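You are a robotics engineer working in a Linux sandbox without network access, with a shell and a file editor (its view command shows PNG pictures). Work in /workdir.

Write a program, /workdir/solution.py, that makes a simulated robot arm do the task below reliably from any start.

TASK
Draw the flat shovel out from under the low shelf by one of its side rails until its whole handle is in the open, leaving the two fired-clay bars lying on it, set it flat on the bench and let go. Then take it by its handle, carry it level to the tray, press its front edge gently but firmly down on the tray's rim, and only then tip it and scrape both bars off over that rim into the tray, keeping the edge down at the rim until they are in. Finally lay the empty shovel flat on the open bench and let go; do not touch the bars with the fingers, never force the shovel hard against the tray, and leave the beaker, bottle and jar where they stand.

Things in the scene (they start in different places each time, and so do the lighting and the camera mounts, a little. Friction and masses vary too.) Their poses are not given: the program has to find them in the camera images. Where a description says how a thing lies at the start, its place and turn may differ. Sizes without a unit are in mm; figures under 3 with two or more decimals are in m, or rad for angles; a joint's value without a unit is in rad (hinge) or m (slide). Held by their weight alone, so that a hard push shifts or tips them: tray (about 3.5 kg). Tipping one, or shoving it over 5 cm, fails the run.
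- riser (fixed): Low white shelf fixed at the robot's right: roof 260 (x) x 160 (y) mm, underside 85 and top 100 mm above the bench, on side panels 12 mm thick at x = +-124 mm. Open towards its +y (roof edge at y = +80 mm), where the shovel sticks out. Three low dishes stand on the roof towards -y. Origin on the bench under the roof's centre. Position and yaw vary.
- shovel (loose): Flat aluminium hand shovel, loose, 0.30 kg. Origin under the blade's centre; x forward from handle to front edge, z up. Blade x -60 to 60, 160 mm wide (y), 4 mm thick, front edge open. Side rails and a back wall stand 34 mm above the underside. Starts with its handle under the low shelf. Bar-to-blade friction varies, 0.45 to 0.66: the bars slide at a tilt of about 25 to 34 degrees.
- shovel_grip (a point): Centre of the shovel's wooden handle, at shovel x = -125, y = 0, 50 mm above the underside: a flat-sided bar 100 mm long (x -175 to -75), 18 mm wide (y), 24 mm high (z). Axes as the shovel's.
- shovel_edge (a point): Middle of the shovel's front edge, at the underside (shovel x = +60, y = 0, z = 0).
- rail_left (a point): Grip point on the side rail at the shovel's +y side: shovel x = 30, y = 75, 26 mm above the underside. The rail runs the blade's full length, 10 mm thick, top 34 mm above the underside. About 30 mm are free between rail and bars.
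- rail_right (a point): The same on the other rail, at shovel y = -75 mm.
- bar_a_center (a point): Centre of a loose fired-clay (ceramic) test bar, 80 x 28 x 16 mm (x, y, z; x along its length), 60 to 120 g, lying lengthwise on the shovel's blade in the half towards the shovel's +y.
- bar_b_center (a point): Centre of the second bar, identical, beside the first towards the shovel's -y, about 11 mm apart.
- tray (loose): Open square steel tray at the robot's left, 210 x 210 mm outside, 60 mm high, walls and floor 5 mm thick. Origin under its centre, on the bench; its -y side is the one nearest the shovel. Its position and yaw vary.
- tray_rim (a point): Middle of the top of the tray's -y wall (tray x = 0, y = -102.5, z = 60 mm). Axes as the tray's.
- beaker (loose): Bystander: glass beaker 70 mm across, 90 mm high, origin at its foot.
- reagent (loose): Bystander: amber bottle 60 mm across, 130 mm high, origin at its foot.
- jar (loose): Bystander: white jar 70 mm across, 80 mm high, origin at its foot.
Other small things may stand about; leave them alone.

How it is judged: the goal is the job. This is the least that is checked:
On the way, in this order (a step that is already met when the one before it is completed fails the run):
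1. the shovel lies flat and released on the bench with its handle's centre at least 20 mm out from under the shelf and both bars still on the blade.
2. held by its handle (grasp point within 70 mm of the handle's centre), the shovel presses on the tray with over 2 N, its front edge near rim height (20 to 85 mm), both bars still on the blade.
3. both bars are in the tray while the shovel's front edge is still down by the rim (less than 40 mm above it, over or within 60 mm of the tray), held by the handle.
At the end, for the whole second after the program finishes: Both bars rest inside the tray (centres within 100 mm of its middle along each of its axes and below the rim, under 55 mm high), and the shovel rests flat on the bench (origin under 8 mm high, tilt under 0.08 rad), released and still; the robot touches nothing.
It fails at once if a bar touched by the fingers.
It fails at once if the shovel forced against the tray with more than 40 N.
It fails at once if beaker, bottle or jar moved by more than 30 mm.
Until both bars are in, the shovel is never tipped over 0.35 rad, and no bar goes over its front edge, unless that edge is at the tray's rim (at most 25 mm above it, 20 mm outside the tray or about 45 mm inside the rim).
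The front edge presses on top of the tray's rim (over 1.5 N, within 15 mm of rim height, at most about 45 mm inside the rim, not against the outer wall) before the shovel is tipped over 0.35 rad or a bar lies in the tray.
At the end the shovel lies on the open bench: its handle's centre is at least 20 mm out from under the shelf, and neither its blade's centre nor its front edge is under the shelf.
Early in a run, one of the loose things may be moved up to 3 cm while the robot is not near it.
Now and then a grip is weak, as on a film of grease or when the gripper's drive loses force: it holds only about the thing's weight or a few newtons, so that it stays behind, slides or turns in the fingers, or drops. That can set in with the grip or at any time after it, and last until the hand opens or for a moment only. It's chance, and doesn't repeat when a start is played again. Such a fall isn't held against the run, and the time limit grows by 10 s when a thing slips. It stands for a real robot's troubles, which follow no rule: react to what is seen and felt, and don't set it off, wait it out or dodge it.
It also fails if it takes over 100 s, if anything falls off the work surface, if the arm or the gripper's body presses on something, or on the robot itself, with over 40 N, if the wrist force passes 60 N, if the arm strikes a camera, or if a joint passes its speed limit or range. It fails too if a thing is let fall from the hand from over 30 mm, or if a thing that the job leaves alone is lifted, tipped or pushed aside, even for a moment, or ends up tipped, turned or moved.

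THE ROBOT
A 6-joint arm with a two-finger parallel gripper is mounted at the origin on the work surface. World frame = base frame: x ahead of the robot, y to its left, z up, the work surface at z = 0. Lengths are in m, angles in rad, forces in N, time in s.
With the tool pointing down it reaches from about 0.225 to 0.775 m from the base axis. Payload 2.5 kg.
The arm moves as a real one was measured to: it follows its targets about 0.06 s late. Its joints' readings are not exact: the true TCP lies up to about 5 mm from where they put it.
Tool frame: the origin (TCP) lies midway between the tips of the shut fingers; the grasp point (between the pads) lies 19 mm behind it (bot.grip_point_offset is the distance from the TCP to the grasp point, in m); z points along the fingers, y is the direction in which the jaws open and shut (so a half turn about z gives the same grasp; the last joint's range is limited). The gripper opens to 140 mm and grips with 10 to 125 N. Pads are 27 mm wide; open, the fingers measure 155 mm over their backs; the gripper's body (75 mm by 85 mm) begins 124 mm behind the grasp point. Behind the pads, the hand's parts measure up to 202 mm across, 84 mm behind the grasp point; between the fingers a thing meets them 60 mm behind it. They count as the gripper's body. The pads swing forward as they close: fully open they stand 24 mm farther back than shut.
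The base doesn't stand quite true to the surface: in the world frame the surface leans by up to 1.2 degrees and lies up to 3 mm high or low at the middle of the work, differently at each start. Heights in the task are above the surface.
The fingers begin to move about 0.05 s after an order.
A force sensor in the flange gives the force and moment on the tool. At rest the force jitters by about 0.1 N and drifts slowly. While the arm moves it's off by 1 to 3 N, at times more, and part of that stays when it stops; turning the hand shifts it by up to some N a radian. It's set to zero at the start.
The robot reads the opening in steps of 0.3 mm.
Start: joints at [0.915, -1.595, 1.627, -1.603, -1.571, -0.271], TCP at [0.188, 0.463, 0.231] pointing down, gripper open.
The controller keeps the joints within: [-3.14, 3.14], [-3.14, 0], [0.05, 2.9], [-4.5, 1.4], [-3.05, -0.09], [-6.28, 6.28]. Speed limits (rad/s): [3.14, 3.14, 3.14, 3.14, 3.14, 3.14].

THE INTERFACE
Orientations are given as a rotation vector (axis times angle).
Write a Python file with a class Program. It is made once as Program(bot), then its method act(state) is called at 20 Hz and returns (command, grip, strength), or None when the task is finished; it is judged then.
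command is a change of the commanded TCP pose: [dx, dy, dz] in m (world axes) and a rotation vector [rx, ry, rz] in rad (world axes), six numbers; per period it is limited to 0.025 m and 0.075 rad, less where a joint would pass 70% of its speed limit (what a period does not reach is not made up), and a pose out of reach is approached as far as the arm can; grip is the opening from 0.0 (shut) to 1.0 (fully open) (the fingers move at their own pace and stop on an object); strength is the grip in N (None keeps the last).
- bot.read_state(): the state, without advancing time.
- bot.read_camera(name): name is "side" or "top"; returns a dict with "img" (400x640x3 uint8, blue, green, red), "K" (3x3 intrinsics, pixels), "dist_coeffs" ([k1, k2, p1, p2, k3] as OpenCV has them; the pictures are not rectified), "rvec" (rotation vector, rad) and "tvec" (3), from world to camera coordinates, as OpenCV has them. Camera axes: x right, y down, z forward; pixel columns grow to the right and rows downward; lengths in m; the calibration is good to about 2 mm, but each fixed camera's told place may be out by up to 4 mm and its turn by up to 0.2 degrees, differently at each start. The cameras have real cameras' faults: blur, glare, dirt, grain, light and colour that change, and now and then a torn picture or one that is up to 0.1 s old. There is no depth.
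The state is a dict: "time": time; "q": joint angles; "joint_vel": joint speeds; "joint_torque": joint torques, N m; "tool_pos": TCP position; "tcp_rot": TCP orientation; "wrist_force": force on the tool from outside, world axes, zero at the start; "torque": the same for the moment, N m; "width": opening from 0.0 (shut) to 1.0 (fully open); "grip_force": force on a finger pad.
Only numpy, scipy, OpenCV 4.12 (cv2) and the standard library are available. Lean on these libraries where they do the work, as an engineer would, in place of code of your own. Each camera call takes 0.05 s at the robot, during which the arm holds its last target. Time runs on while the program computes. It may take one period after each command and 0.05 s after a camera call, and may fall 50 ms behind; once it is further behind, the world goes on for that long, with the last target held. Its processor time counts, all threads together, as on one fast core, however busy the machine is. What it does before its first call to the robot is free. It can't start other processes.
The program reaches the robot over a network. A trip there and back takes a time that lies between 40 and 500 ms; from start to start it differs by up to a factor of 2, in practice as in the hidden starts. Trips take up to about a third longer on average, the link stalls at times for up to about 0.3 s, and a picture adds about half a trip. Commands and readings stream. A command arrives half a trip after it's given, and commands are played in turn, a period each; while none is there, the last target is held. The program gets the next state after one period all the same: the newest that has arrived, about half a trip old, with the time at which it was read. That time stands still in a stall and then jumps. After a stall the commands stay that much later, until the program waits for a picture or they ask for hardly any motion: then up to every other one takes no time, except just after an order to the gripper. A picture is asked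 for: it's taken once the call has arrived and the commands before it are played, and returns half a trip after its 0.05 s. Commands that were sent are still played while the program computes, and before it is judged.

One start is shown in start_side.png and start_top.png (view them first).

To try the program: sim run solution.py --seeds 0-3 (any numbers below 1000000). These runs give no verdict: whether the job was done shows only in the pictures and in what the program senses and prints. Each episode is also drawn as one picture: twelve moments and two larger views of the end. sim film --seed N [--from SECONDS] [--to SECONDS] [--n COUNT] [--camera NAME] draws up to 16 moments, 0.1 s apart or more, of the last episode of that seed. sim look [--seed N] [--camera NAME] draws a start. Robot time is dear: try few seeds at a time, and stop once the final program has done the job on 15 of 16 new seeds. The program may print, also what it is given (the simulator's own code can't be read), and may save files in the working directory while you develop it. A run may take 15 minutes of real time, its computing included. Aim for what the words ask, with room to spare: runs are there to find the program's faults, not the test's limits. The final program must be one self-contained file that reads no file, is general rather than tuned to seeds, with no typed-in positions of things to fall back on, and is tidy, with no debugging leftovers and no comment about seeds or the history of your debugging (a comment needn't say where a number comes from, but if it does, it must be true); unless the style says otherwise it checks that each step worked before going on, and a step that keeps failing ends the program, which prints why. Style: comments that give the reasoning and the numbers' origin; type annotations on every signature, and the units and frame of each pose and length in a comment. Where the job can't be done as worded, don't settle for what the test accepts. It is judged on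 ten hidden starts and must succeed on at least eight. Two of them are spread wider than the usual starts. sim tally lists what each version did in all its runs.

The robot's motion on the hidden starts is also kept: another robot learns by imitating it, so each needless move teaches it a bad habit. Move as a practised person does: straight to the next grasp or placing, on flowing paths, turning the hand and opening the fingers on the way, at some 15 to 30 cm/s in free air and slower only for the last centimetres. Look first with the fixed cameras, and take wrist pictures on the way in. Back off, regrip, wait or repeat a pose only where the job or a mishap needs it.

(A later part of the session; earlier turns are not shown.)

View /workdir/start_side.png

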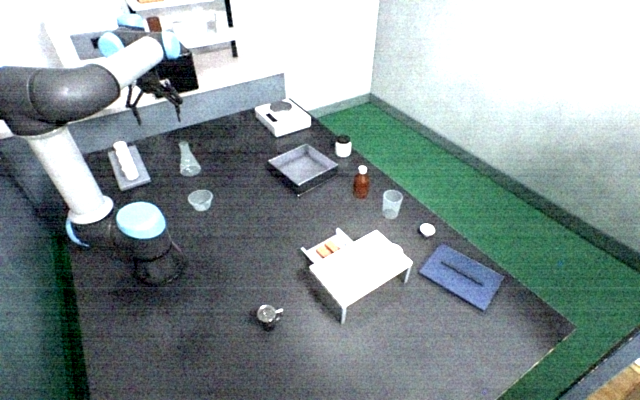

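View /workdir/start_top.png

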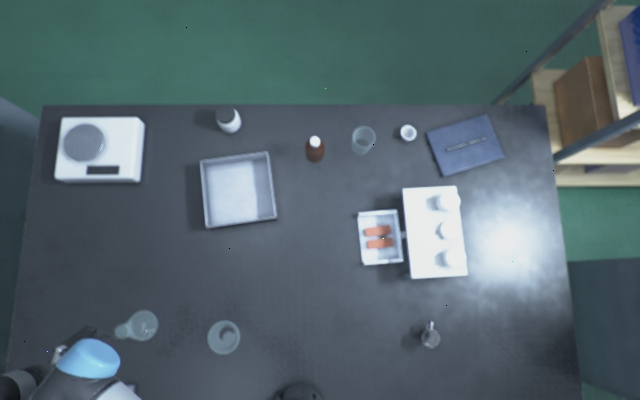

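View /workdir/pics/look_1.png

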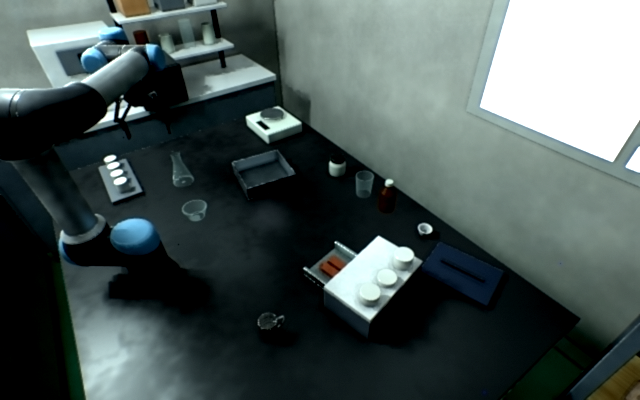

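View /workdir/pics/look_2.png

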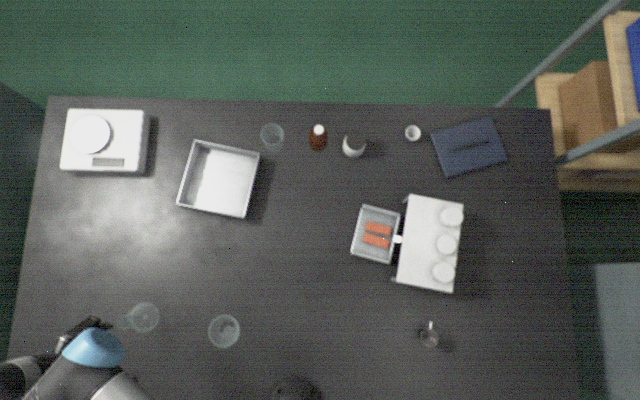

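```bash
cd /workdir; mkdir -p dev/cap; cat > dev/capture.py <<'E'
import numpy as np, pickle, time, os
class Program:
    def __init__(s,bot):
        s.bot=bot
    def act(s,st):
        out={'st':st,'top':[],'side':[]}
        ts=[st['time']]
        for i in range(2):
            for c in ('top','side'):
                out[c].append(s.bot.read_camera(c)); ts.append(s.bot.read_state()['time'])
        n=len(os.listdir('/workdir/dev/cap'))
        name='/workdir/dev/cap/%d.pkl'%time.time_ns()
        pickle.dump(out,open(name,'wb'))
        print(name,np.round(ts,2),s.bot.grip_point_offset)
        if n==0:
            print(st); print({k:v for k,v in out['top'][0].items() if k!='img'}); print({k:v for k,v in out['side'][0].items() if k!='img'})
        return None
E
time sim run dev/capture.py --seeds 0-3; ls dev/cap pics
```

```text
seed 0: ran (2.16 s)
  peaks (forces smoothed over 0.04 s; joint_speed as a share of its limit): {'wrist_N': 0.02, 'joint_speed': 0.0}
  printed:
    /workdir/dev/cap/1799217007716526045.pkl [0.   0.16 0.38 0.6  0.8 ] 0.0188
seed 1: ran (2.42 s)
  peaks (forces smoothed over 0.04 s; joint_speed as a share of its limit): {'wrist_N': 0.02, 'joint_speed': 0.0}
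  printed:
    /workdir/dev/cap/1799217006138066626.pkl [0.   0.19 0.48 0.75 1.04] 0.0188
seed 2: ran (2.5 s)
  peaks (forces smoothed over 0.04 s; joint_speed as a share of its limit): {'wrist_N': 0.03, 'joint_speed': 0.0}
  printed:
    /workdir/dev/cap/1799217005915324093.pkl [0.   0.21 0.52 0.81 1.11] 0.0188
    {'time': 0.0, 'q': array([ 0.914712, -1.5945  ,  1.6272  , -1.6035  , -1.5708  , -0.271296]), 'joint_vel': array([-0.00101623, -0.00159471,  0.00230531,  0.00182819,  0.00206096,
           -0.00279742]), 'joint_torque': array([ 1.15640511e-01, -2.32571092e+01, -2.36554988e+01, -2.65633000e+00,
           -9.89341969e-04, -3.41721298e-02]), 'tool_pos': array([0.18767855, 0.46344926, 0.23119886]), 'tcp_rot': array([2.60521287e+00, 1.75569238e+00, 7.29819537e-06]), 'wrist_force': array([0., 0., 0.]), 'torque': array([-0.00014191,  0.001343  ,  0.00101275]), 'grip_force': 0.0, 'width': 1.0001}
    {'K': array([[384.21666667,   0.        , 321.66666667],
           [  0.        , 384.09444444, 199.23888889],
           [  0.        ,   0.        ,   1.        ]]), 'dist_coeffs': array([ 7.630e-03, -4.988e-02, -9.000e-05, -4.700e-04,  3.309e-02]), 'rvec': array([ 2.14199341, -2.10790137,  0.22142525]), 'tvec': array([-0.07554859,  0.6057859 ,  1.11435504])}
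    {'K': array([[366.47777778,   0.        , 319.5       ],
           [  0.        , 366.47777778, 199.5       ],
           [  0.        ,   0.        ,   1.        ]]), 'dist_coeffs': array([-0.05,  0.06,  0.  ,  0.  ,  0.  ]), 'rvec': array([ 2.18880577, -0.68365482,  0.32276406]), 'tvec': array([-0.54633628,  0.23717019,  1.17110902])}
seed 3: ran (2.39 s)
  peaks (forces smoothed over 0.04 s; joint_speed as a share of its limit): {'wrist_N': 0.03, 'joint_speed': 0.0}
  printed:
    /workdir/dev/cap/1799217007496955857.pkl [0.   0.19 0.48 0.74 1.02] 0.0188
4 run
dev/cap:
1799217005915324093.pkl
1799217006138066626.pkl
1799217007496955857.pkl
1799217007716526045.pkl

pics:
look_1.png
look_2.png

real	0m10.641s
user	0m0.046s
sys	0m0.014s
```

```bash
cd /workdir; sim run dev/capture.py --seeds 4-27 > /tmp/cap.log; grep -E "seed|pkl" /tmp/cap.log | paste - - | awk '{print $2,$6,$7,$8,$9,$10,$11}' ; cat > dev/ren.py <<'E'
import re,os
s=None
for l in open('/tmp/cap.log'):
    m=re.match(r'seed (\d+)',l)
    if m: s=int(m[1])
    m=re.search(r'(/workdir/dev/cap/\d+.pkl)',l)
    if m: os.rename(m[1],'/workdir/dev/cap/s%03d.pkl'%s)
E
python3 dev/ren.py; cd dev/cap; mv 1799217007716526045.pkl s000.pkl; mv 1799217006138066626.pkl s001.pkl; mv 1799217005915324093.pkl s002.pkl; mv 1799217007496955857.pkl s003.pkl; cd ..; python3 -c "
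import pickle,glob,cv2,numpy as np
fs=sorted(glob.glob('cap/s*.pkl'))
D=[pickle.load(open(f,'rb')) for f in fs]
for c,(y0,y1,x0,x1) in dict(top=(90,330,140,520),side=(110,350,150,530)).items():
  ims=[d[c][0]['img'][y0:y1,x0:x1].copy() for d in D]
  for i,m in enumerate(ims): cv2.putText(m,str(i),(3,20),0,.7,(0,255,255),2)
  cv2.imwrite('/tmp/%s.png'%c,np.vstack([np.hstack(ims[i:i+4]) for i in range(0,28,4)]))
for d in D[:6]:
  for c in ('top','side'):
    k=d[c][0];R=cv2.Rodrigues(k['rvec'])[0];print(c,(-R.T@k['tvec']).round(3),R[2].round(2),k['K'][0,0])
"
```

View /tmp/top.png

View /tmp/side.png

```text
4: /workdir/dev/cap/1799217032004296280.pkl [0. 0.2 0.52 0.81 1.12]
5: /workdir/dev/cap/1799217030874820633.pkl [0. 0.16 0.37 0.58 0.78]
6: /workdir/dev/cap/1799217031659300208.pkl [0. 0.15 0.35 0.54 0.74]
7: /workdir/dev/cap/1799217032364669964.pkl [0. 0.16 0.38 0.59 0.79]
8: /workdir/dev/cap/1799217040989039678.pkl [0. 0.2 0.46 0.7 0.94]
9: /workdir/dev/cap/1799217043103752544.pkl [0. 0.24 0.55 0.87 1.18]
10: /workdir/dev/cap/1799217042897446044.pkl [0. 0.18 0.45 0.72 0.91]
11: /workdir/dev/cap/1799217043259615680.pkl [0. 0.24 0.57 0.88 1.24]
12: /workdir/dev/cap/1799217050941731943.pkl [0. 0.18 0.46 0.74 0.99]
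13: /workdir/dev/cap/1799217053854683148.pkl [0. 0.22 0.56 0.88 1.18]
14: /workdir/dev/cap/1799217052716133032.pkl [0. 0.16 0.37 0.58 0.8
15: /workdir/dev/cap/1799217054220391027.pkl [0. 0.2 0.47 0.73 1.02]
16: /workdir/dev/cap/1799217062048133732.pkl [0. 0.22 0.51 0.82 1.11]
17: /workdir/dev/cap/1799217062446223855.pkl [0. 0.15 0.35 0.56 0.75]
18: /workdir/dev/cap/1799217063727371837.pkl [0. 0.16 0.37 0.57 0.78]
19: /workdir/dev/cap/1799217063978187799.pkl [0. 0.18 0.4 0.62 0.84]
20: /workdir/dev/cap/1799217072499243947.pkl [0. 0.18 0.39 0.61 0.82]
21: /workdir/dev/cap/1799217073179039096.pkl [0. 0.17 0.39 0.62 0.84]
22: /workdir/dev/cap/1799217073958455003.pkl [0. 0.19 0.45 0.73 0.97]
23: /workdir/dev/cap/1799217074138779764.pkl [0. 0.18 0.42 0.66 0.89]
24: /workdir/dev/cap/1799217082630199732.pkl [0. 0.25 0.52 0.85 1.14]
25: /workdir/dev/cap/1799217083324809513.pkl [0. 0.15 0.37 0.58 0.79]
26: /workdir/dev/cap/1799217084413473839.pkl [0. 0.17 0.38 0.59 0.82]
27: /workdir/dev/cap/1799217084249333602.pkl [0. 0.18 0.4 0.64 0.88]
top [ 0.39  -0.076  1.189] [ 0.19  0.01 -0.98] 384.2166666666667
side [ 0.031 -0.933  0.911] [ 0.43  0.65 -0.63] 366.47777777777776
top [ 0.394 -0.052  1.213] [ 0.18 -0.   -0.98] 384.2166666666667
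side [ 0.045 -0.907  0.942] [ 0.41  0.63 -0.65] 366.47777777777776
top [ 0.38  -0.052  1.211] [ 0.19 -0.01 -0.98] 384.2166666666667
side [ 0.022 -0.919  0.939] [ 0.44  0.63 -0.65] 366.47777777777776
top [ 0.373 -0.059  1.207] [ 0.18  0.02 -0.98] 384.2166666666667
side [-0.008 -0.906  0.899] [ 0.45  0.63 -0.63] 366.47777777777776
top [ 0.389 -0.062  1.219] [ 0.19  0.01 -0.98] 384.2166666666667
side [ 0.057 -0.931  0.959] [ 0.39  0.64 -0.66] 366.47777777777776
top [ 0.384 -0.062  1.2  ] [ 0.18 -0.   -0.98] 384.2166666666667
side [ 0.014 -0.927  0.921] [ 0.44  0.65 -0.62] 366.47777777777776
```

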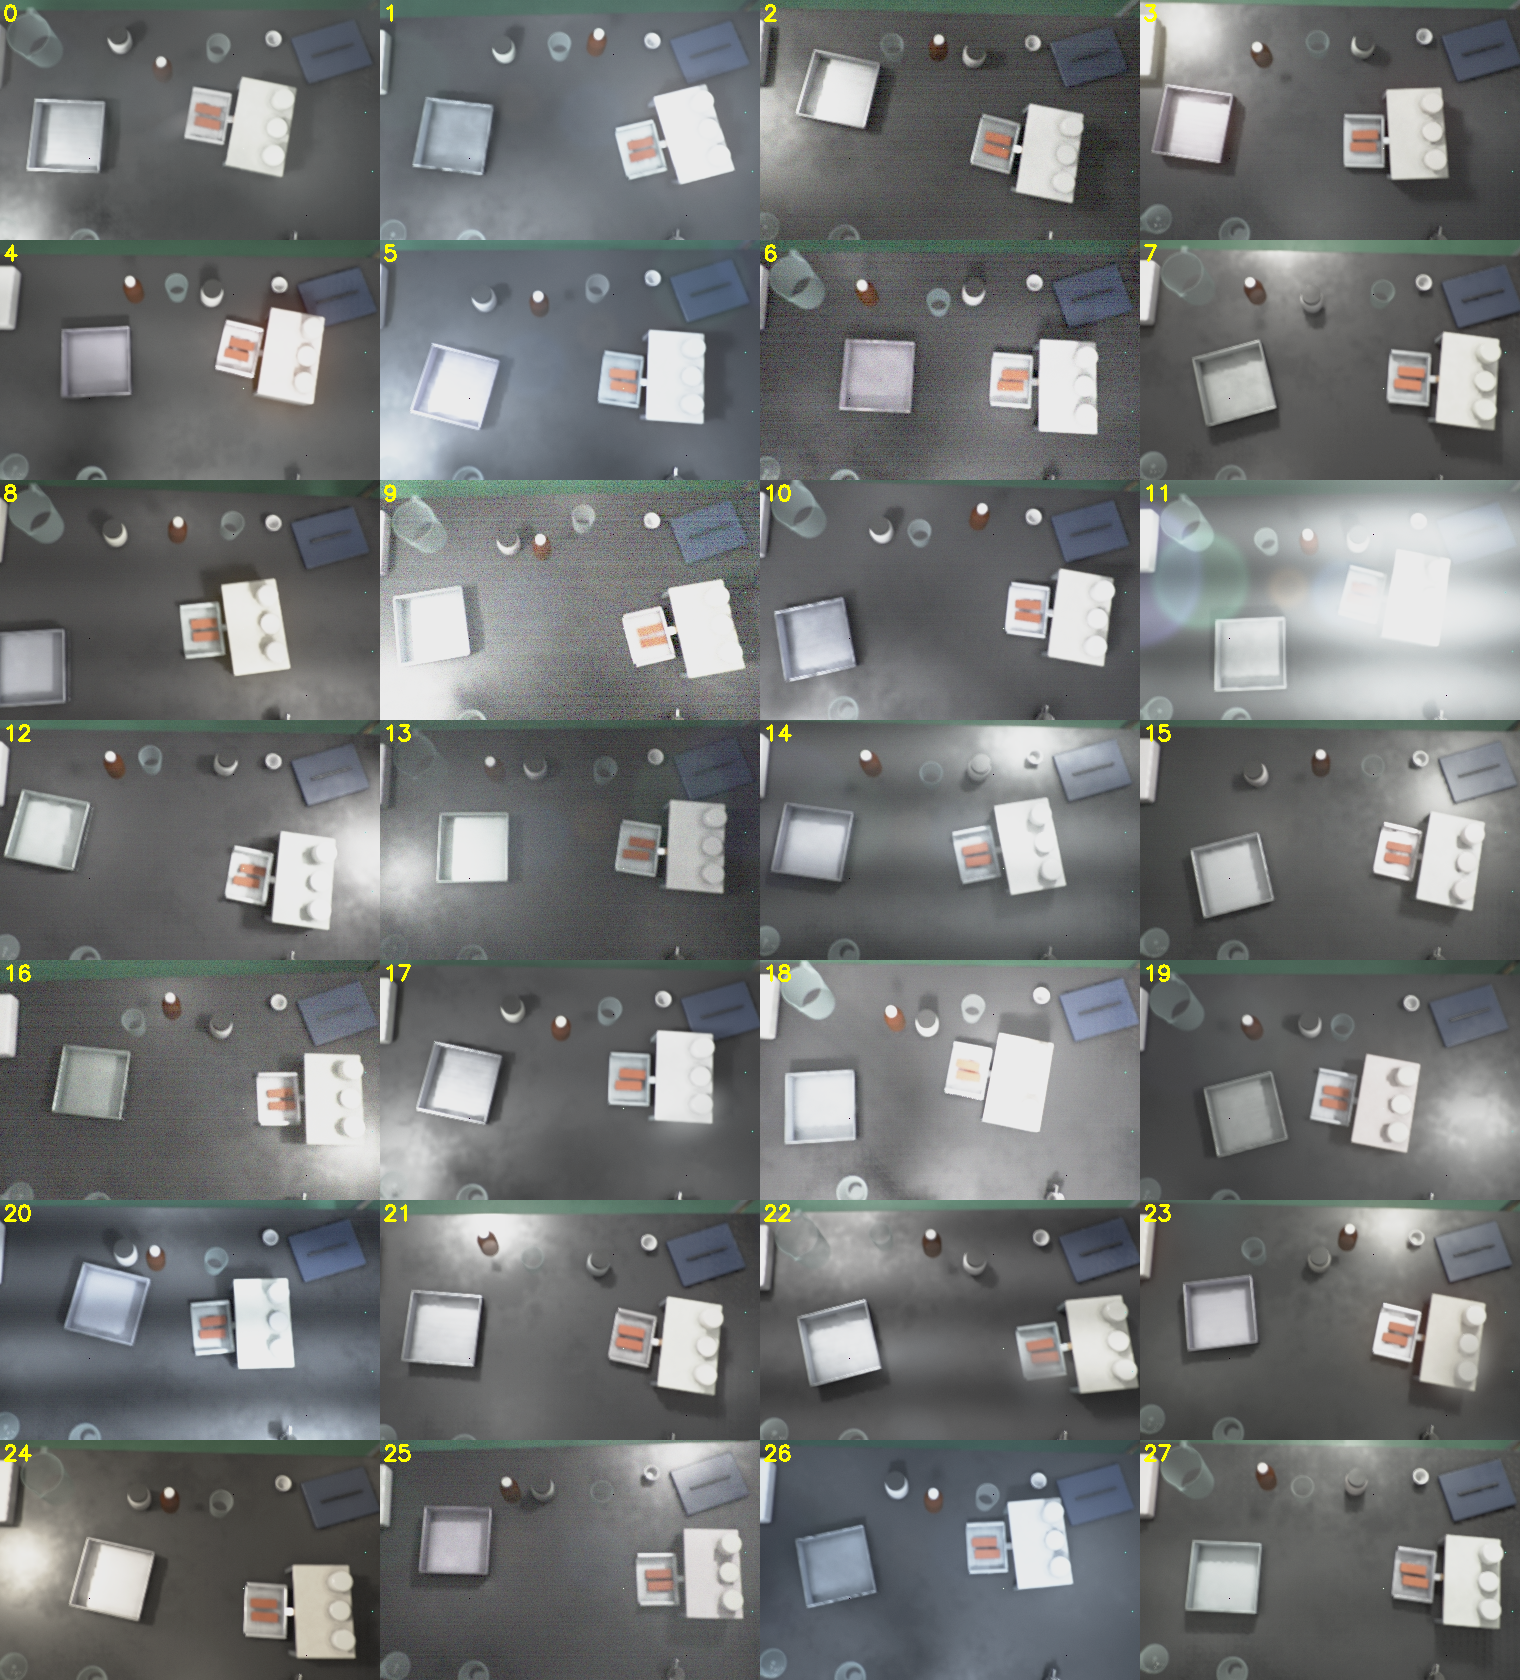

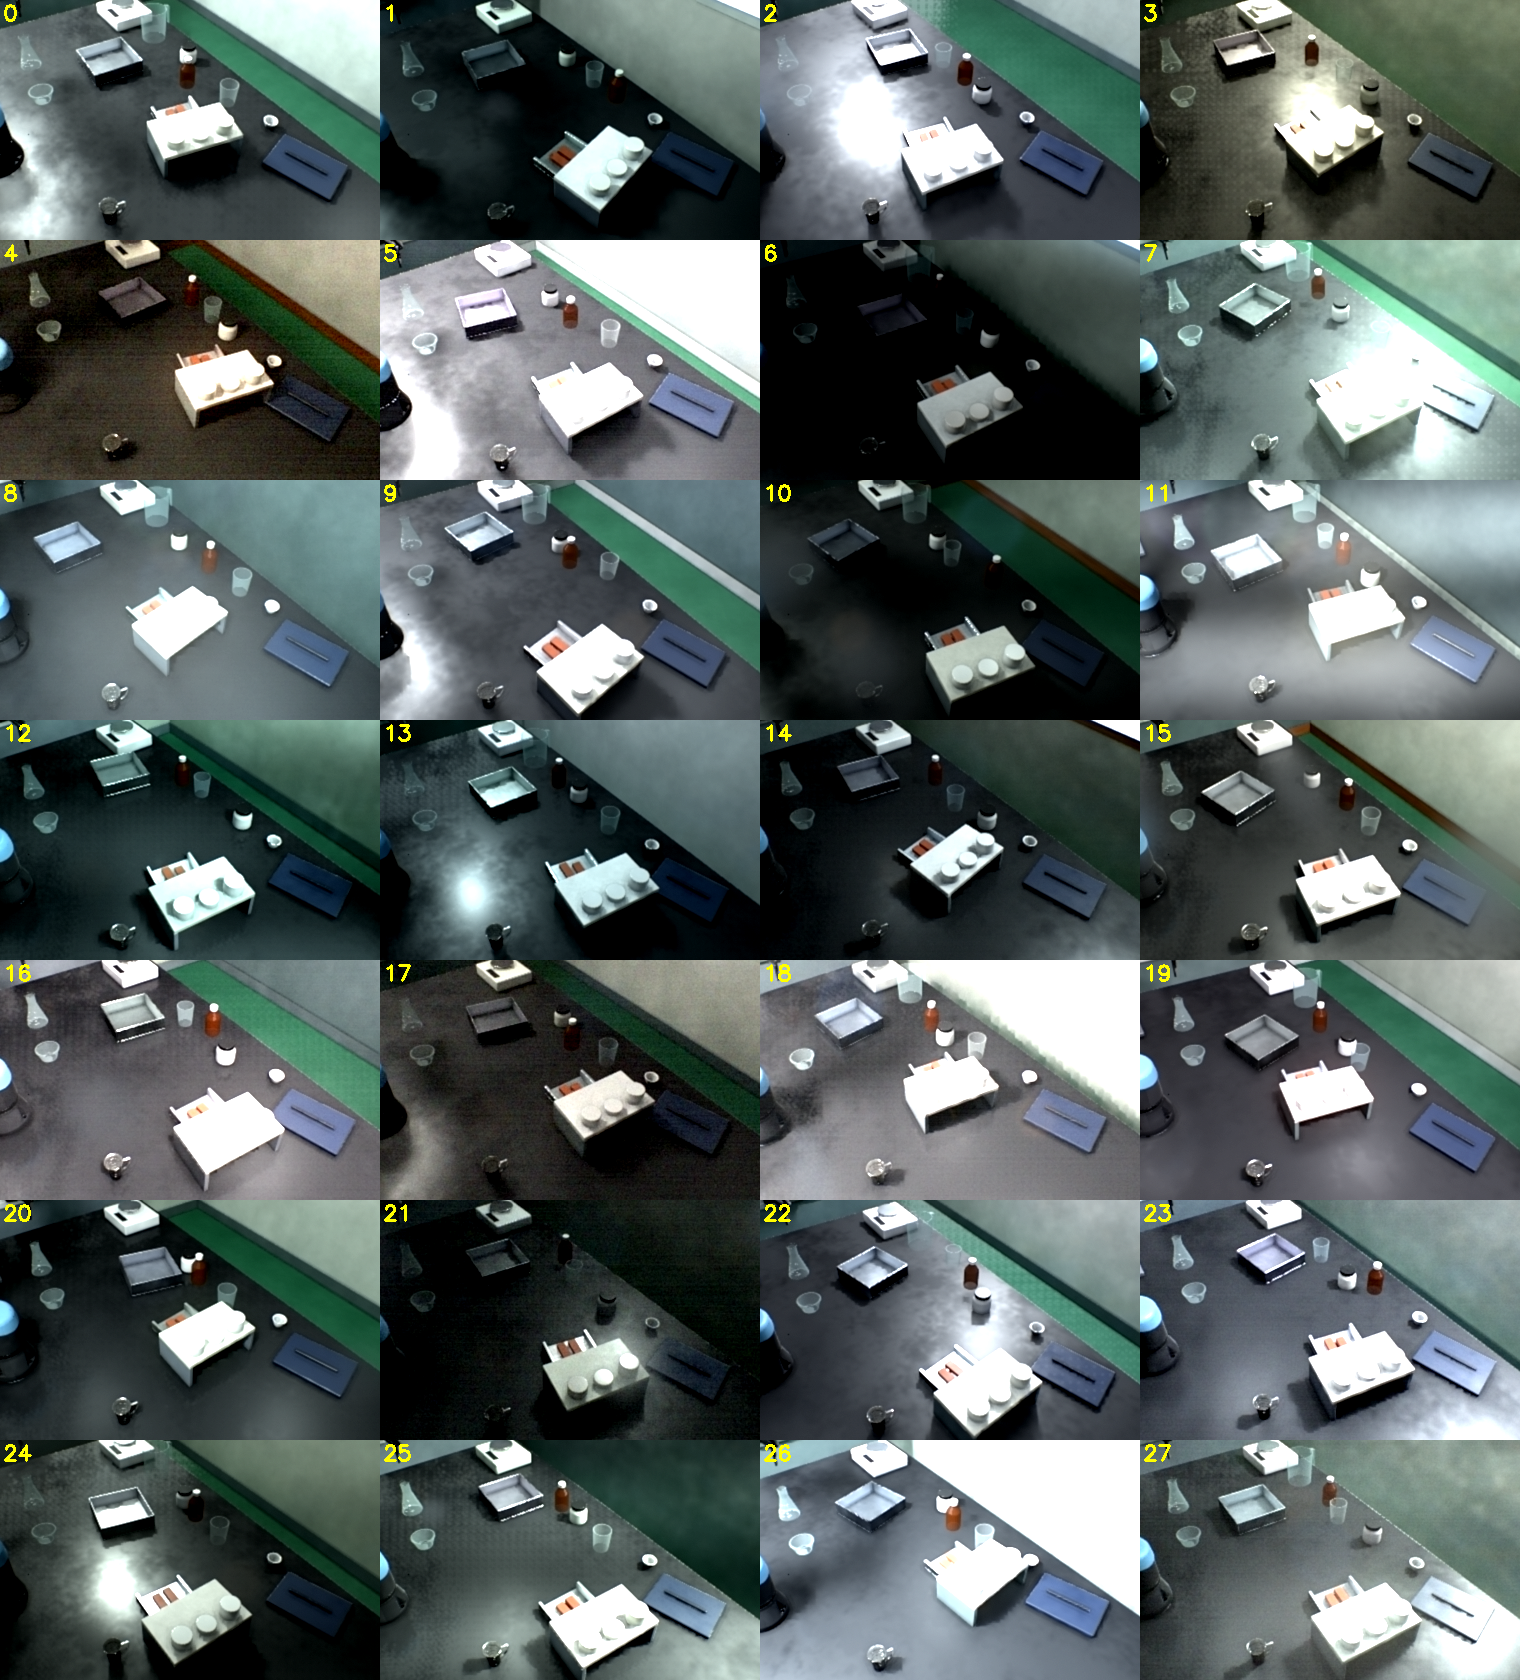

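```bash
cd /workdir/dev; python3 -c "
import pickle,glob,cv2,numpy as np
out=[]
for s in (11,18,9,13,19,22,6,4):
  d=pickle.load(open('cap/s%03d.pkl'%s,'rb'))
  im=d['top'][0]['img'][130:300,290:520].astype(np.float32)
  lo,hi=np.percentile(im,(1,99.9)); 
  if s==11: lo=200
  im=np.clip((im-lo)/(hi-lo)*255,0,255).astype(np.uint8)
  out.append(cv2.resize(im,None,fx=3,fy=3,interpolation=cv2.INTER_CUBIC))
cv2.imwrite('/tmp/z.png',np.vstack([np.hstack(out[i:i+2]) for i in range(0,8,2)]))
"
```

View /tmp/z.png

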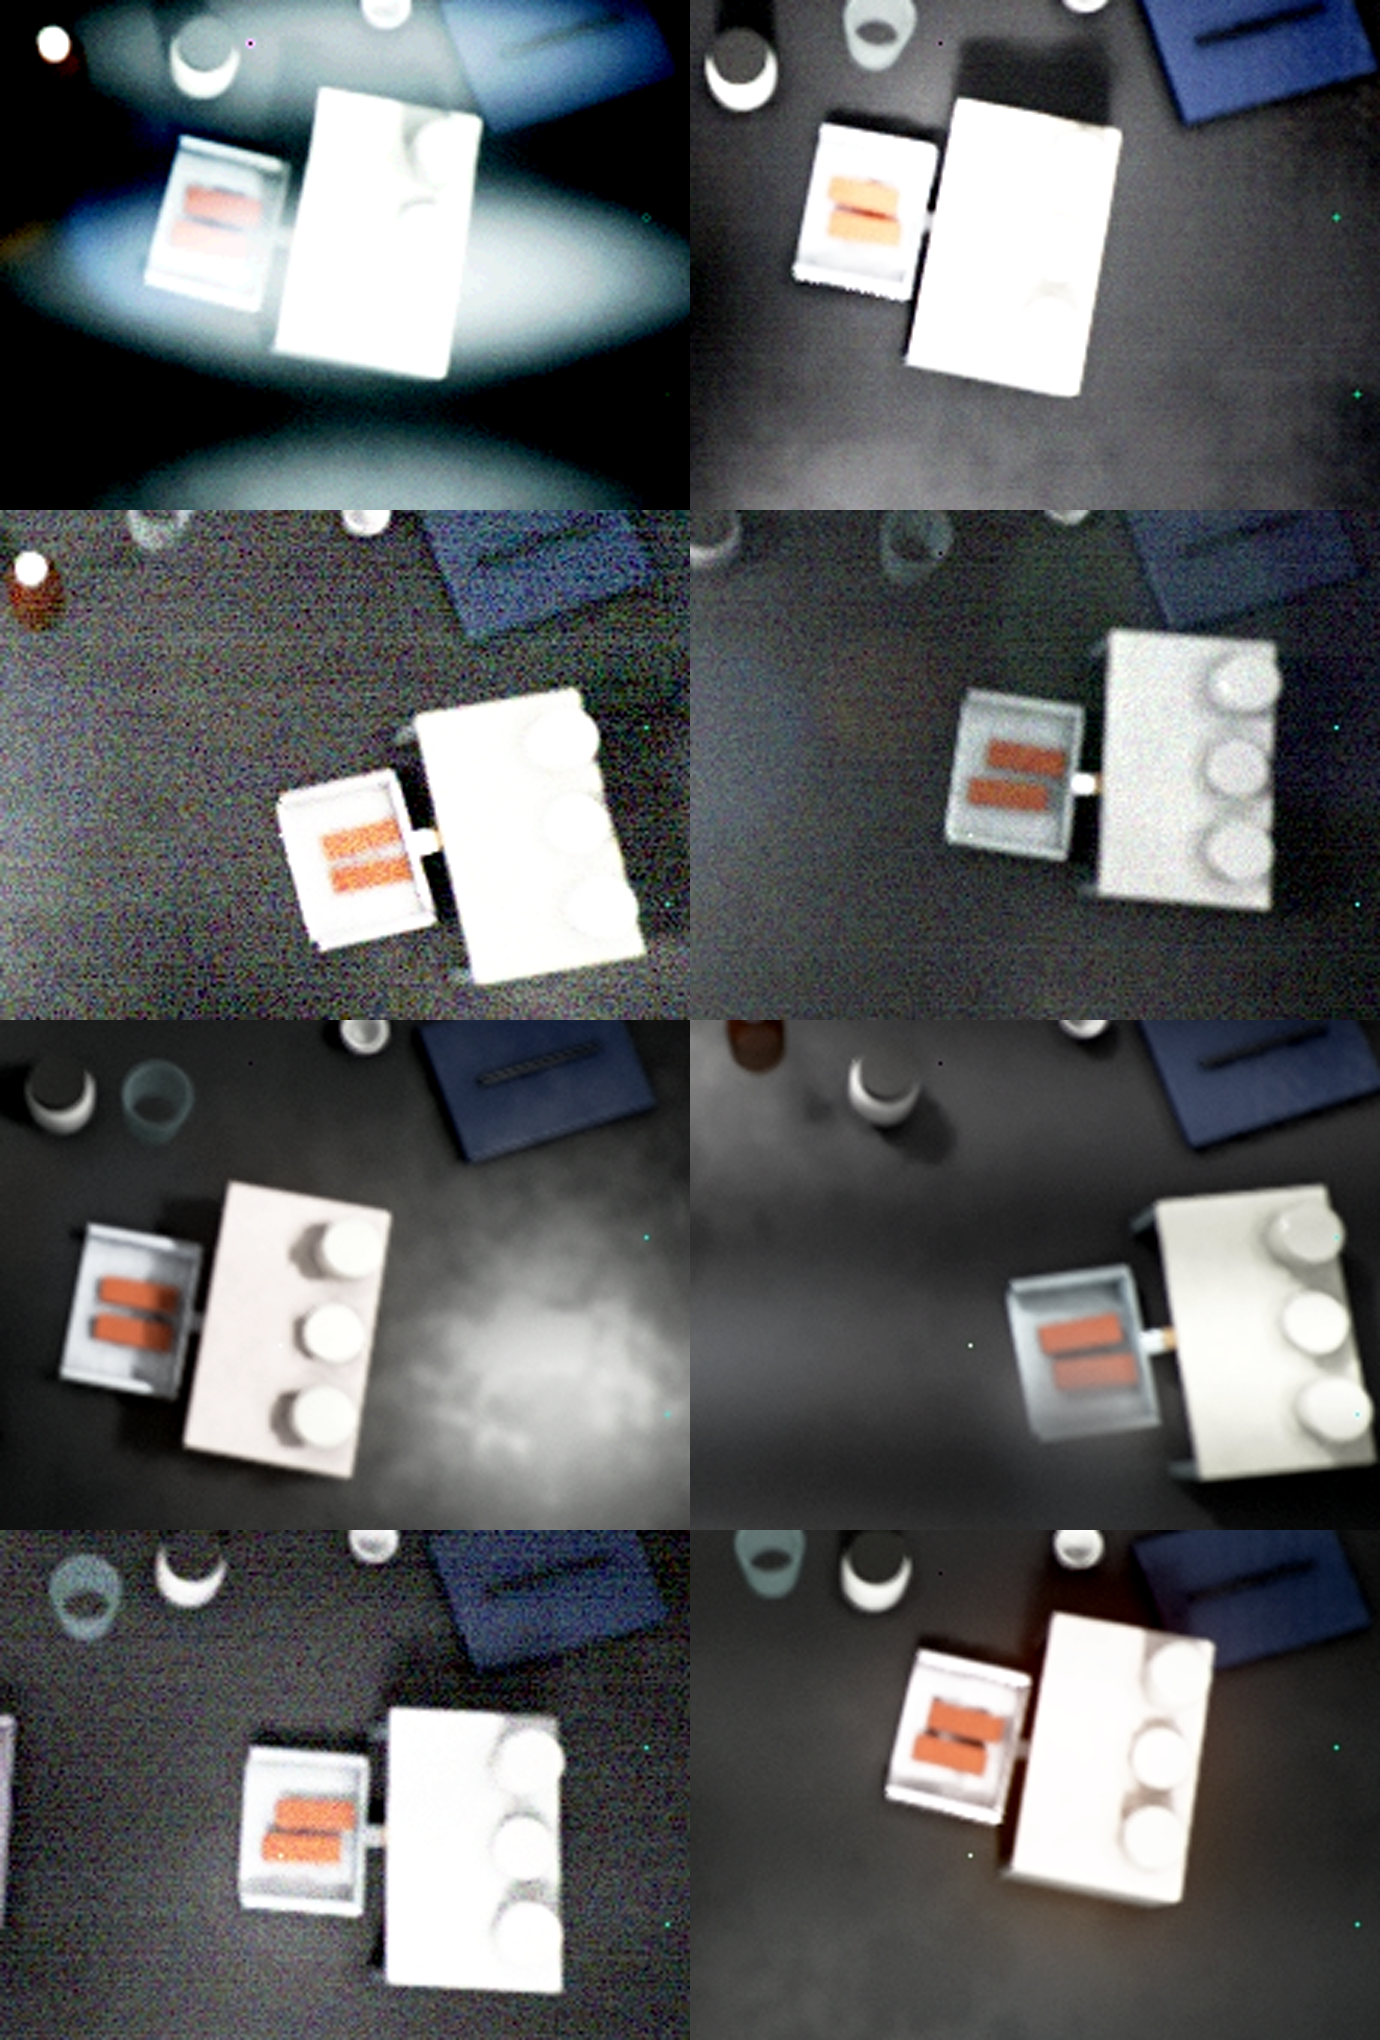

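```bash
cd /workdir/dev; cat > vis.py <<'E'
from __future__ import annotations
from dataclasses import dataclass
import cv2, numpy as np
from scipy.optimize import least_squares
from scipy.spatial.transform import Rotation
Array=np.ndarray
cv2.setNumThreads(1)

@dataclass(frozen=True)
class Outline:
    half: tuple[float, float]
    heights: tuple[float, float, float, float]   # +x, +y, -x, -y

SHELF=Outline((0.130,0.080),(0.100,)*4)
TRAY=Outline((0.105,0.105),(0.060,)*4)
BLADE=Outline((0.060,0.080),(0.004,0.034,0.034,0.034))
NORMALS=np.array([[1.,0],[0,1],[-1,0],[0,-1]])

def rot2(a):
    c,s=np.cos(a),np.sin(a); return np.array([[c,-s],[s,c]])
def place(pose,pts):
    return np.asarray(pts)@rot2(pose[2]).T+pose[:2]

class View:
    def __init__(self,shot):
        self.img=shot['img']; self.K=shot['K']; self.dist=shot['dist_coeffs']; self.rvec=shot['rvec']; self.tvec=shot['tvec']
        self.R=cv2.Rodrigues(self.rvec)[0]; self.eye=-self.R.T@self.tvec
        self.gray=cv2.GaussianBlur(cv2.cvtColor(self.img,cv2.COLOR_BGR2GRAY).astype(np.float32),(0,0),0.7)
        self.noise=float(np.median(np.abs(np.diff(self.gray[::2],axis=1))))+0.15
        self.hidden=np.zeros(self.gray.shape,np.float32)
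    def project(self,p):
        return cv2.projectPoints(np.reshape(p,(-1,3)).astype(float),self.rvec,self.tvec,self.K,self.dist)[0].reshape(-1,2)
    def maps(self,pose,z,lo,cell,size):
        plane=np.zeros((3,3)); plane[:2,:2]=rot2(pose[2])*cell; plane[:,2]=[*place(pose,lo),z]
        ray=self.R@plane; ray[:,2]+=self.tvec
        return cv2.initUndistortRectifyMap(self.K,self.dist,np.linalg.inv(ray),np.eye(3),size,cv2.CV_32FC1)
    def plan(self,image,maps):
        return cv2.remap(image,*maps,cv2.INTER_LINEAR,borderMode=cv2.BORDER_REPLICATE)

    def search(self,shape,guess,reach,turn):
        cell=0.004
        hx,hy=(int(round(h/cell)) for h in shape.half)
        n=int(reach/cell); size=(2*(n+hx)+1,2*(n+hy)+1)
        best=(-np.inf,guess)
        for yaw in guess[2]+np.linspace(-turn,turn,2*int(np.ceil(turn/0.05))+1):
            frame=np.array([*guess[:2],yaw]); score=0
            flat={}
            for z in set(shape.heights):
                m=self.maps(frame,z,(-(n+hx)*cell,-(n+hy)*cell),cell,size)
                flat[z]=self.plan(self.gray,m),1-self.plan(self.hidden,m)
            for (nx,ny),z in zip(NORMALS.astype(int),shape.heights):
                g,seen=flat[z]
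                g=-(nx+ny)*cv2.Sobel(g,cv2.CV_32F,abs(nx),abs(ny),scale=1/8)
                g=seen*g/(np.abs(g)+4*self.noise)
                g=cv2.blur(g,(1,2*hy-1) if nx else (2*hx-1,1))
                r,c=hy+ny*hy,hx+nx*hx
                score=score+g[r:r+2*n+1,c:c+2*n+1]
            _,top,_,at=cv2.minMaxLoc(score)
            if top>best[0]: best=(top,np.array([*place(frame,(np.array(at)-n)*cell),yaw]))
        return best[1],best[0]/4

    def refine(self,shape,pose):
        step=0.001
        for window in (7,5):
            pts,nrm,side=[],[],[]
            for k,(n,z) in enumerate(zip(NORMALS,shape.heights)):
                out,along=shape.half[k%2],shape.half[1-k%2]-0.006
                frame=np.array([*pose[:2],pose[2]+k*np.pi/2])
                pieces=int(round(2*along/0.020)); rows=int(2*along/step/pieces)
                m=self.maps(frame,z,(out-(window+1)*step,-(pieces*rows-1)*step/2),step,(2*window+3,pieces*rows))
                prof=cv2.remap(self.gray,*m,cv2.INTER_CUBIC).reshape(pieces,rows,-1).mean(1)
                hid=self.plan(self.hidden,m).reshape(pieces,-1).max(1)
                fall=(prof[:,:-2]-prof[:,2:])/2
                for i in range(pieces):
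                    j=int(np.argmax(fall[i]))
                    if hid[i]>0.5 or not 0<j<2*window or fall[i,j]<0.5*self.noise: continue
                    w=np.maximum(fall[i]-0.7*fall[i,j],0)
                    d=(w@np.arange(-window,window+1))/w.sum()*step
                    pts.append(place(frame,(out+d,(i-(pieces-1)/2)*rows*step))); side.append(k)
            if len(pts)<6: return pose,np.zeros(4),0
            pts=np.array(pts); side=np.array(side); half=np.array(shape.half)[side%2]
            start=pose
            def res(p):
                local=(pts-p[:2])@rot2(p[2])
                return np.r_[(local*NORMALS[side]).sum(1)-half-p[3],p[3],0.05*(p[:2]-start[:2])]
            fit=least_squares(res,[*pose,0.],loss='cauchy',f_scale=0.001,x_scale=[1,1,10,1],max_nfev=15)
            pose=fit.x[:3]
        good=np.abs(fit.fun[:len(pts)])<0.002
        return pose,np.bincount(side[good],minlength=4),fit.x[3]
    def draw(self,im,shape,pose,S,col):
        for k,z in enumerate(shape.heights):
            f=np.array([*pose[:2],pose[2]+k*np.pi/2]);o,a=shape.half[k%2],shape.half[1-k%2]
            p=np.c_[place(f,[(o,-a),(o,a)]),[z,z]]
            u=((self.project(p)+.5)*S-.5)*16
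            cv2.line(im,tuple(u[0].astype(int)),tuple(u[1].astype(int)),col,1,cv2.LINE_AA,4)
E
cat > tv.py <<'E'
from vis import *
import pickle,glob,time
ims=[];P=[]
for f in sorted(glob.glob('cap/s*.pkl')):
    d=pickle.load(open(f,'rb')); R=[]
    for shot in d['top']:
        t=time.process_time()
        v=View(shot)
        a,sa=v.search(SHELF,np.array([.5,-.3,0]),.3,.6); a,ca,ga=v.refine(SHELF,a)
        b,sb=v.search(TRAY,np.array([.5,.25,0]),.25,.6); b,cb,gb=v.refine(TRAY,b)
        c,sc=v.search(BLADE,np.array([*place(a,(0,.16)),a[2]+np.pi/2]),.08,.45); c,cc,gc=v.refine(BLADE,c)
        t=time.process_time()-t; R.append(np.r_[a,b,c])
    np.set_printoptions(precision=3,suppress=True,linewidth=200)
    rel=(c[:2]-a[:2])@rot2(a[2])
    print(f[5:8],a,b,c,'rel',rel,round(c[2]-a[2]-np.pi/2,2),'sc',np.round([sa,sb,sc],2),ca,cb,cc,np.round(np.array([ga,gb,gc])*1e3,1),'rep %.1f'%(abs(R[0]-R[1])[[0,1,3,4,6,7]].max()*1e3),'t%.2f'%t)
    P.append(R[1])
    im=cv2.resize(v.img,None,fx=2,fy=2,interpolation=cv2.INTER_CUBIC)
    for s,p in((SHELF,a),(TRAY,b),(BLADE,c)): v.draw(im,s,p,2,(0,0,255))
    ims.append(im[300:620,270:1040])
np.save('P.npy',P)
cv2.imwrite('/tmp/z.png',np.vstack([np.hstack([ims[i],ims[j]]) for i,j in((1,4),(9,11),(13,16),(19,20),(22,26))]))
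E
python3 tv.py
```

View /tmp/z.png

```text
000 [ 0.549 -0.294 -0.212] [ 0.53   0.276 -0.051] [ 0.591 -0.147  1.386] rel [0.01  0.153] 0.03 sc [0.94 0.91 0.92] [ 7 12  7 12] [10 10 10 10] [7 5 7 5] [1.2 2.3 1.3] rep 0.0 t0.15
001 [ 0.52  -0.434  0.233] [ 0.532  0.274 -0.144] [ 0.482 -0.294  1.781] rel [-0.005  0.145] -0.02 sc [0.9  0.92 0.9 ] [ 7 12  7  8] [10 10 10 10] [7 5 6 5] [2.7 1.2 1.2] rep 0.0 t0.15
002 [ 0.479 -0.381 -0.179] [ 0.669  0.254 -0.191] [ 0.51  -0.233  1.332] rel [0.004 0.15 ] -0.06 sc [0.85 0.72 0.78] [ 7 11  7 11] [10 10  9 10] [7 5 6 3] [1.6 2.4 2. ] rep 1.5 t0.17
003 [ 0.515 -0.315  0.048] [ 0.536  0.353 -0.123] [ 0.495 -0.17   1.576] rel [-0.012  0.146] -0.04 sc [0.92 0.81 0.88] [ 7 12  7 12] [10 10 10 10] [7 5 6 5] [1.4 1.8 1.4] rep 0.1 t0.17
004 [ 0.588 -0.371 -0.184] [0.568 0.216 0.062] [ 0.618 -0.228  1.34 ] rel [0.004 0.146] -0.05 sc [0.93 0.9  0.95] [ 7 12  7 12] [10 10 10 10] [7 5 7 5] [2.5 1.1 1.8] rep 0.1 t0.14
005 [ 0.507 -0.389 -0.089] [ 0.491  0.255 -0.267] [ 0.507 -0.243  1.414] rel [-0.013  0.145] -0.07 sc [0.95 0.75 0.9 ] [ 7 12  7 11] [10 10 10 10] [7 5 6 5] [1.5 2.2 1. ] rep 0.0 t0.15
006 [ 0.503 -0.431 -0.041] [ 0.53   0.124 -0.036] [ 0.523 -0.282  1.502] rel [0.014 0.149] -0.03 sc [0.77 0.76 0.8 ] [ 7 11  7 11] [10 10 10 10] [6 5 7 5] [3.  1.6 2. ] rep 0.1 t0.16
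007 [ 0.514 -0.46  -0.116] [0.495 0.217 0.299] [ 0.526 -0.309  1.5  ] rel [-0.006  0.151] 0.05 sc [0.95 0.87 0.91] [ 7 12  7 11] [10 10 10  8] [7 5 6 5] [1.3 2.2 1.2] rep 0.0 t0.16
008 [ 0.497 -0.285  0.149] [0.363 0.368 0.086] [ 0.486 -0.137  1.698] rel [0.011 0.147] -0.02 sc [0.93 0.88 0.93] [ 7 12  7 12] [10 10 10 10] [7 5 6 5] [2.  1.5 1.3] rep 0.1 t0.18
009 [ 0.482 -0.473  0.148] [0.513 0.337 0.14 ] [ 0.466 -0.323  1.771] rel [0.006 0.151] 0.05 sc [0.64 0.53 0.73] [ 7 12  7  2] [10  9  9 10] [7 5 6 5] [3.1 1.9 3. ] rep 0.3 t0.16
010 [ 0.51  -0.48  -0.152] [0.425 0.308 0.238] [ 0.531 -0.34   1.464] rel [0.    0.141] 0.05 sc [0.91 0.75 0.92] [ 7 12  7 10] [10 10 10 10] [7 5 7 5] [2.1 2.4 1.4] rep 0.0 t0.16
011 [ 0.57  -0.324 -0.207] [0.409 0.17  0.032] [ 0.593 -0.172  1.308] rel [-0.009  0.154] -0.06 sc [0.42 0.9  0.57] [ 6 12  0 10] [10 10 10 10] [6 5 4 5] [3.3 0.8 2.3] rep 2.1 t0.17
012 [ 0.452 -0.415 -0.141] [ 0.6    0.34  -0.186] [ 0.468 -0.271  1.38 ] rel [-0.004  0.145] -0.05 sc [0.85 0.9  0.93] [ 7 12  7 11] [10 10 10 10] [7 5 7 5] [2.3 1.1 1.6] rep 0.0 t0.17
013 [ 0.542 -0.445 -0.095] [ 0.55   0.216 -0.003] [ 0.543 -0.292  1.403] rel [-0.013  0.153] -0.07 sc [0.85 0.72 0.78] [ 7 12  7 10] [10 10  7 10] [7 5 6 5] [1.6 1.6 1.3] rep 0.2 t0.17
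014 [ 0.538 -0.318  0.184] [ 0.539  0.322 -0.117] [ 0.514 -0.171  1.781] rel [0.004 0.149] 0.03 sc [0.87 0.84 0.89] [ 7 12  7 12] [10 10 10 10] [7 5 7 5] [2.3 0.9 0.7] rep 0.5 t0.15
015 [ 0.498 -0.416 -0.198] [0.45  0.226 0.267] [ 0.53  -0.276  1.35 ] rel [0.004 0.143] -0.02 sc [0.9  0.83 0.93] [ 7 12  7 11] [10 10 10 10] [7 5 7 5] [0.5 2.  1.2] rep 0.0 t0.15
016 [ 0.511 -0.485 -0.056] [ 0.585  0.229 -0.134] [ 0.522 -0.343  1.566] rel [0.003 0.142] 0.05 sc [0.65 0.77 0.8 ] [ 7 12  5  8] [10 10 10 10] [7 5 7 5] [2.5 1.2 1.8] rep 0.1 t0.18
017 [ 0.573 -0.39  -0.049] [ 0.549  0.27  -0.193] [ 0.572 -0.245  1.538] rel [-0.009  0.145] 0.02 sc [0.94 0.87 0.91] [ 7 12  7 11] [10 10 10 10] [7 5 6 5] [1.4 2.3 1.2] rep 0.1 t0.16
018 [ 0.542 -0.27  -0.182] [0.461 0.321 0.085] [ 0.587 -0.126  1.397] rel [0.019 0.149] 0.01 sc [0.75 0.9  0.88] [ 1 12  7 12] [10 10 10 10] [7 2 7 5] [3.3 1.8 2.7] rep 0.0 t0.17
019 [ 0.51  -0.252 -0.19 ] [0.48  0.162 0.257] [ 0.533 -0.103  1.388] rel [-0.005  0.151] 0.01 sc [0.95 0.89 0.93] [ 7 12  7 12] [10 10 10 10] [7 5 7 5] [0.4 1.4 0.9] rep 0.0 t0.15
020 [ 0.547 -0.312  0.024] [ 0.61   0.152 -0.244] [ 0.541 -0.169  1.645] rel [-0.002  0.143] 0.05 sc [0.89 0.88 0.92] [ 7 10  7 11] [10 10 10 10] [5 5 7 5] [3.1 1.5 1.6] rep 2.4 t0.16
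021 [ 0.504 -0.439 -0.175] [ 0.57   0.286 -0.1  ] [ 0.534 -0.288  1.344] rel [0.003 0.153] -0.05 sc [0.93 0.91 0.9 ] [ 7 12  7  7] [10 10 10 10] [7 5 6 5] [2.8 1.5 1.5] rep 0.1 t0.18
022 [ 0.491 -0.493  0.094] [0.506 0.259 0.249] [ 0.477 -0.342  1.702] rel [0.    0.152] 0.04 sc [0.93 0.94 0.86] [ 7 12  7  7] [10 10 10  5] [7 5 6 5] [2.4 1.8 1.1] rep 0.1 t0.18
023 [ 0.493 -0.447 -0.173] [0.571 0.251 0.141] [ 0.524 -0.297  1.355] rel [0.005 0.152] -0.04 sc [0.91 0.89 0.94] [ 7 12  7 11] [10 10 10 10] [7 5 7 5] [2.  1.3 2.2] rep 0.0 t0.15
024 [ 0.427 -0.438  0.021] [ 0.51   0.172 -0.191] [ 0.427 -0.291  1.528] rel [0.003 0.147] -0.06 sc [0.95 0.91 0.91] [ 7 12  7  7] [10 10 10 10] [7 5 7 5] [0.6 1.9 1.3] rep 0.0 t0.15
025 [ 0.495 -0.499 -0.039] [ 0.621  0.267 -0.055] [ 0.486 -0.354  1.563] rel [-0.014  0.144] 0.03 sc [0.85 0.79 0.82] [ 7 12  7  9] [10 10 10 10] [7 5 6 5] [1.  0.6 0.4] rep 0.2 t0.15
026 [ 0.614 -0.338  0.112] [0.537 0.27  0.239] [ 0.606 -0.192  1.637] rel [0.009 0.147] -0.05 sc [0.94 0.91 0.94] [ 7 12  7 11] [10 10 10 10] [7 5 7 5] [2.  0.6 0.9] rep 0.0 t0.18
027 [ 0.494 -0.486 -0.068] [ 0.498  0.248 -0.028] [ 0.519 -0.336  1.453] rel [0.014 0.151] -0.05 sc [0.94 0.88 0.89] [ 7 12  7  9] [10 10 10 10] [7 5 6 5] [1.6 2.  1.4] rep 0.0 t0.14
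```

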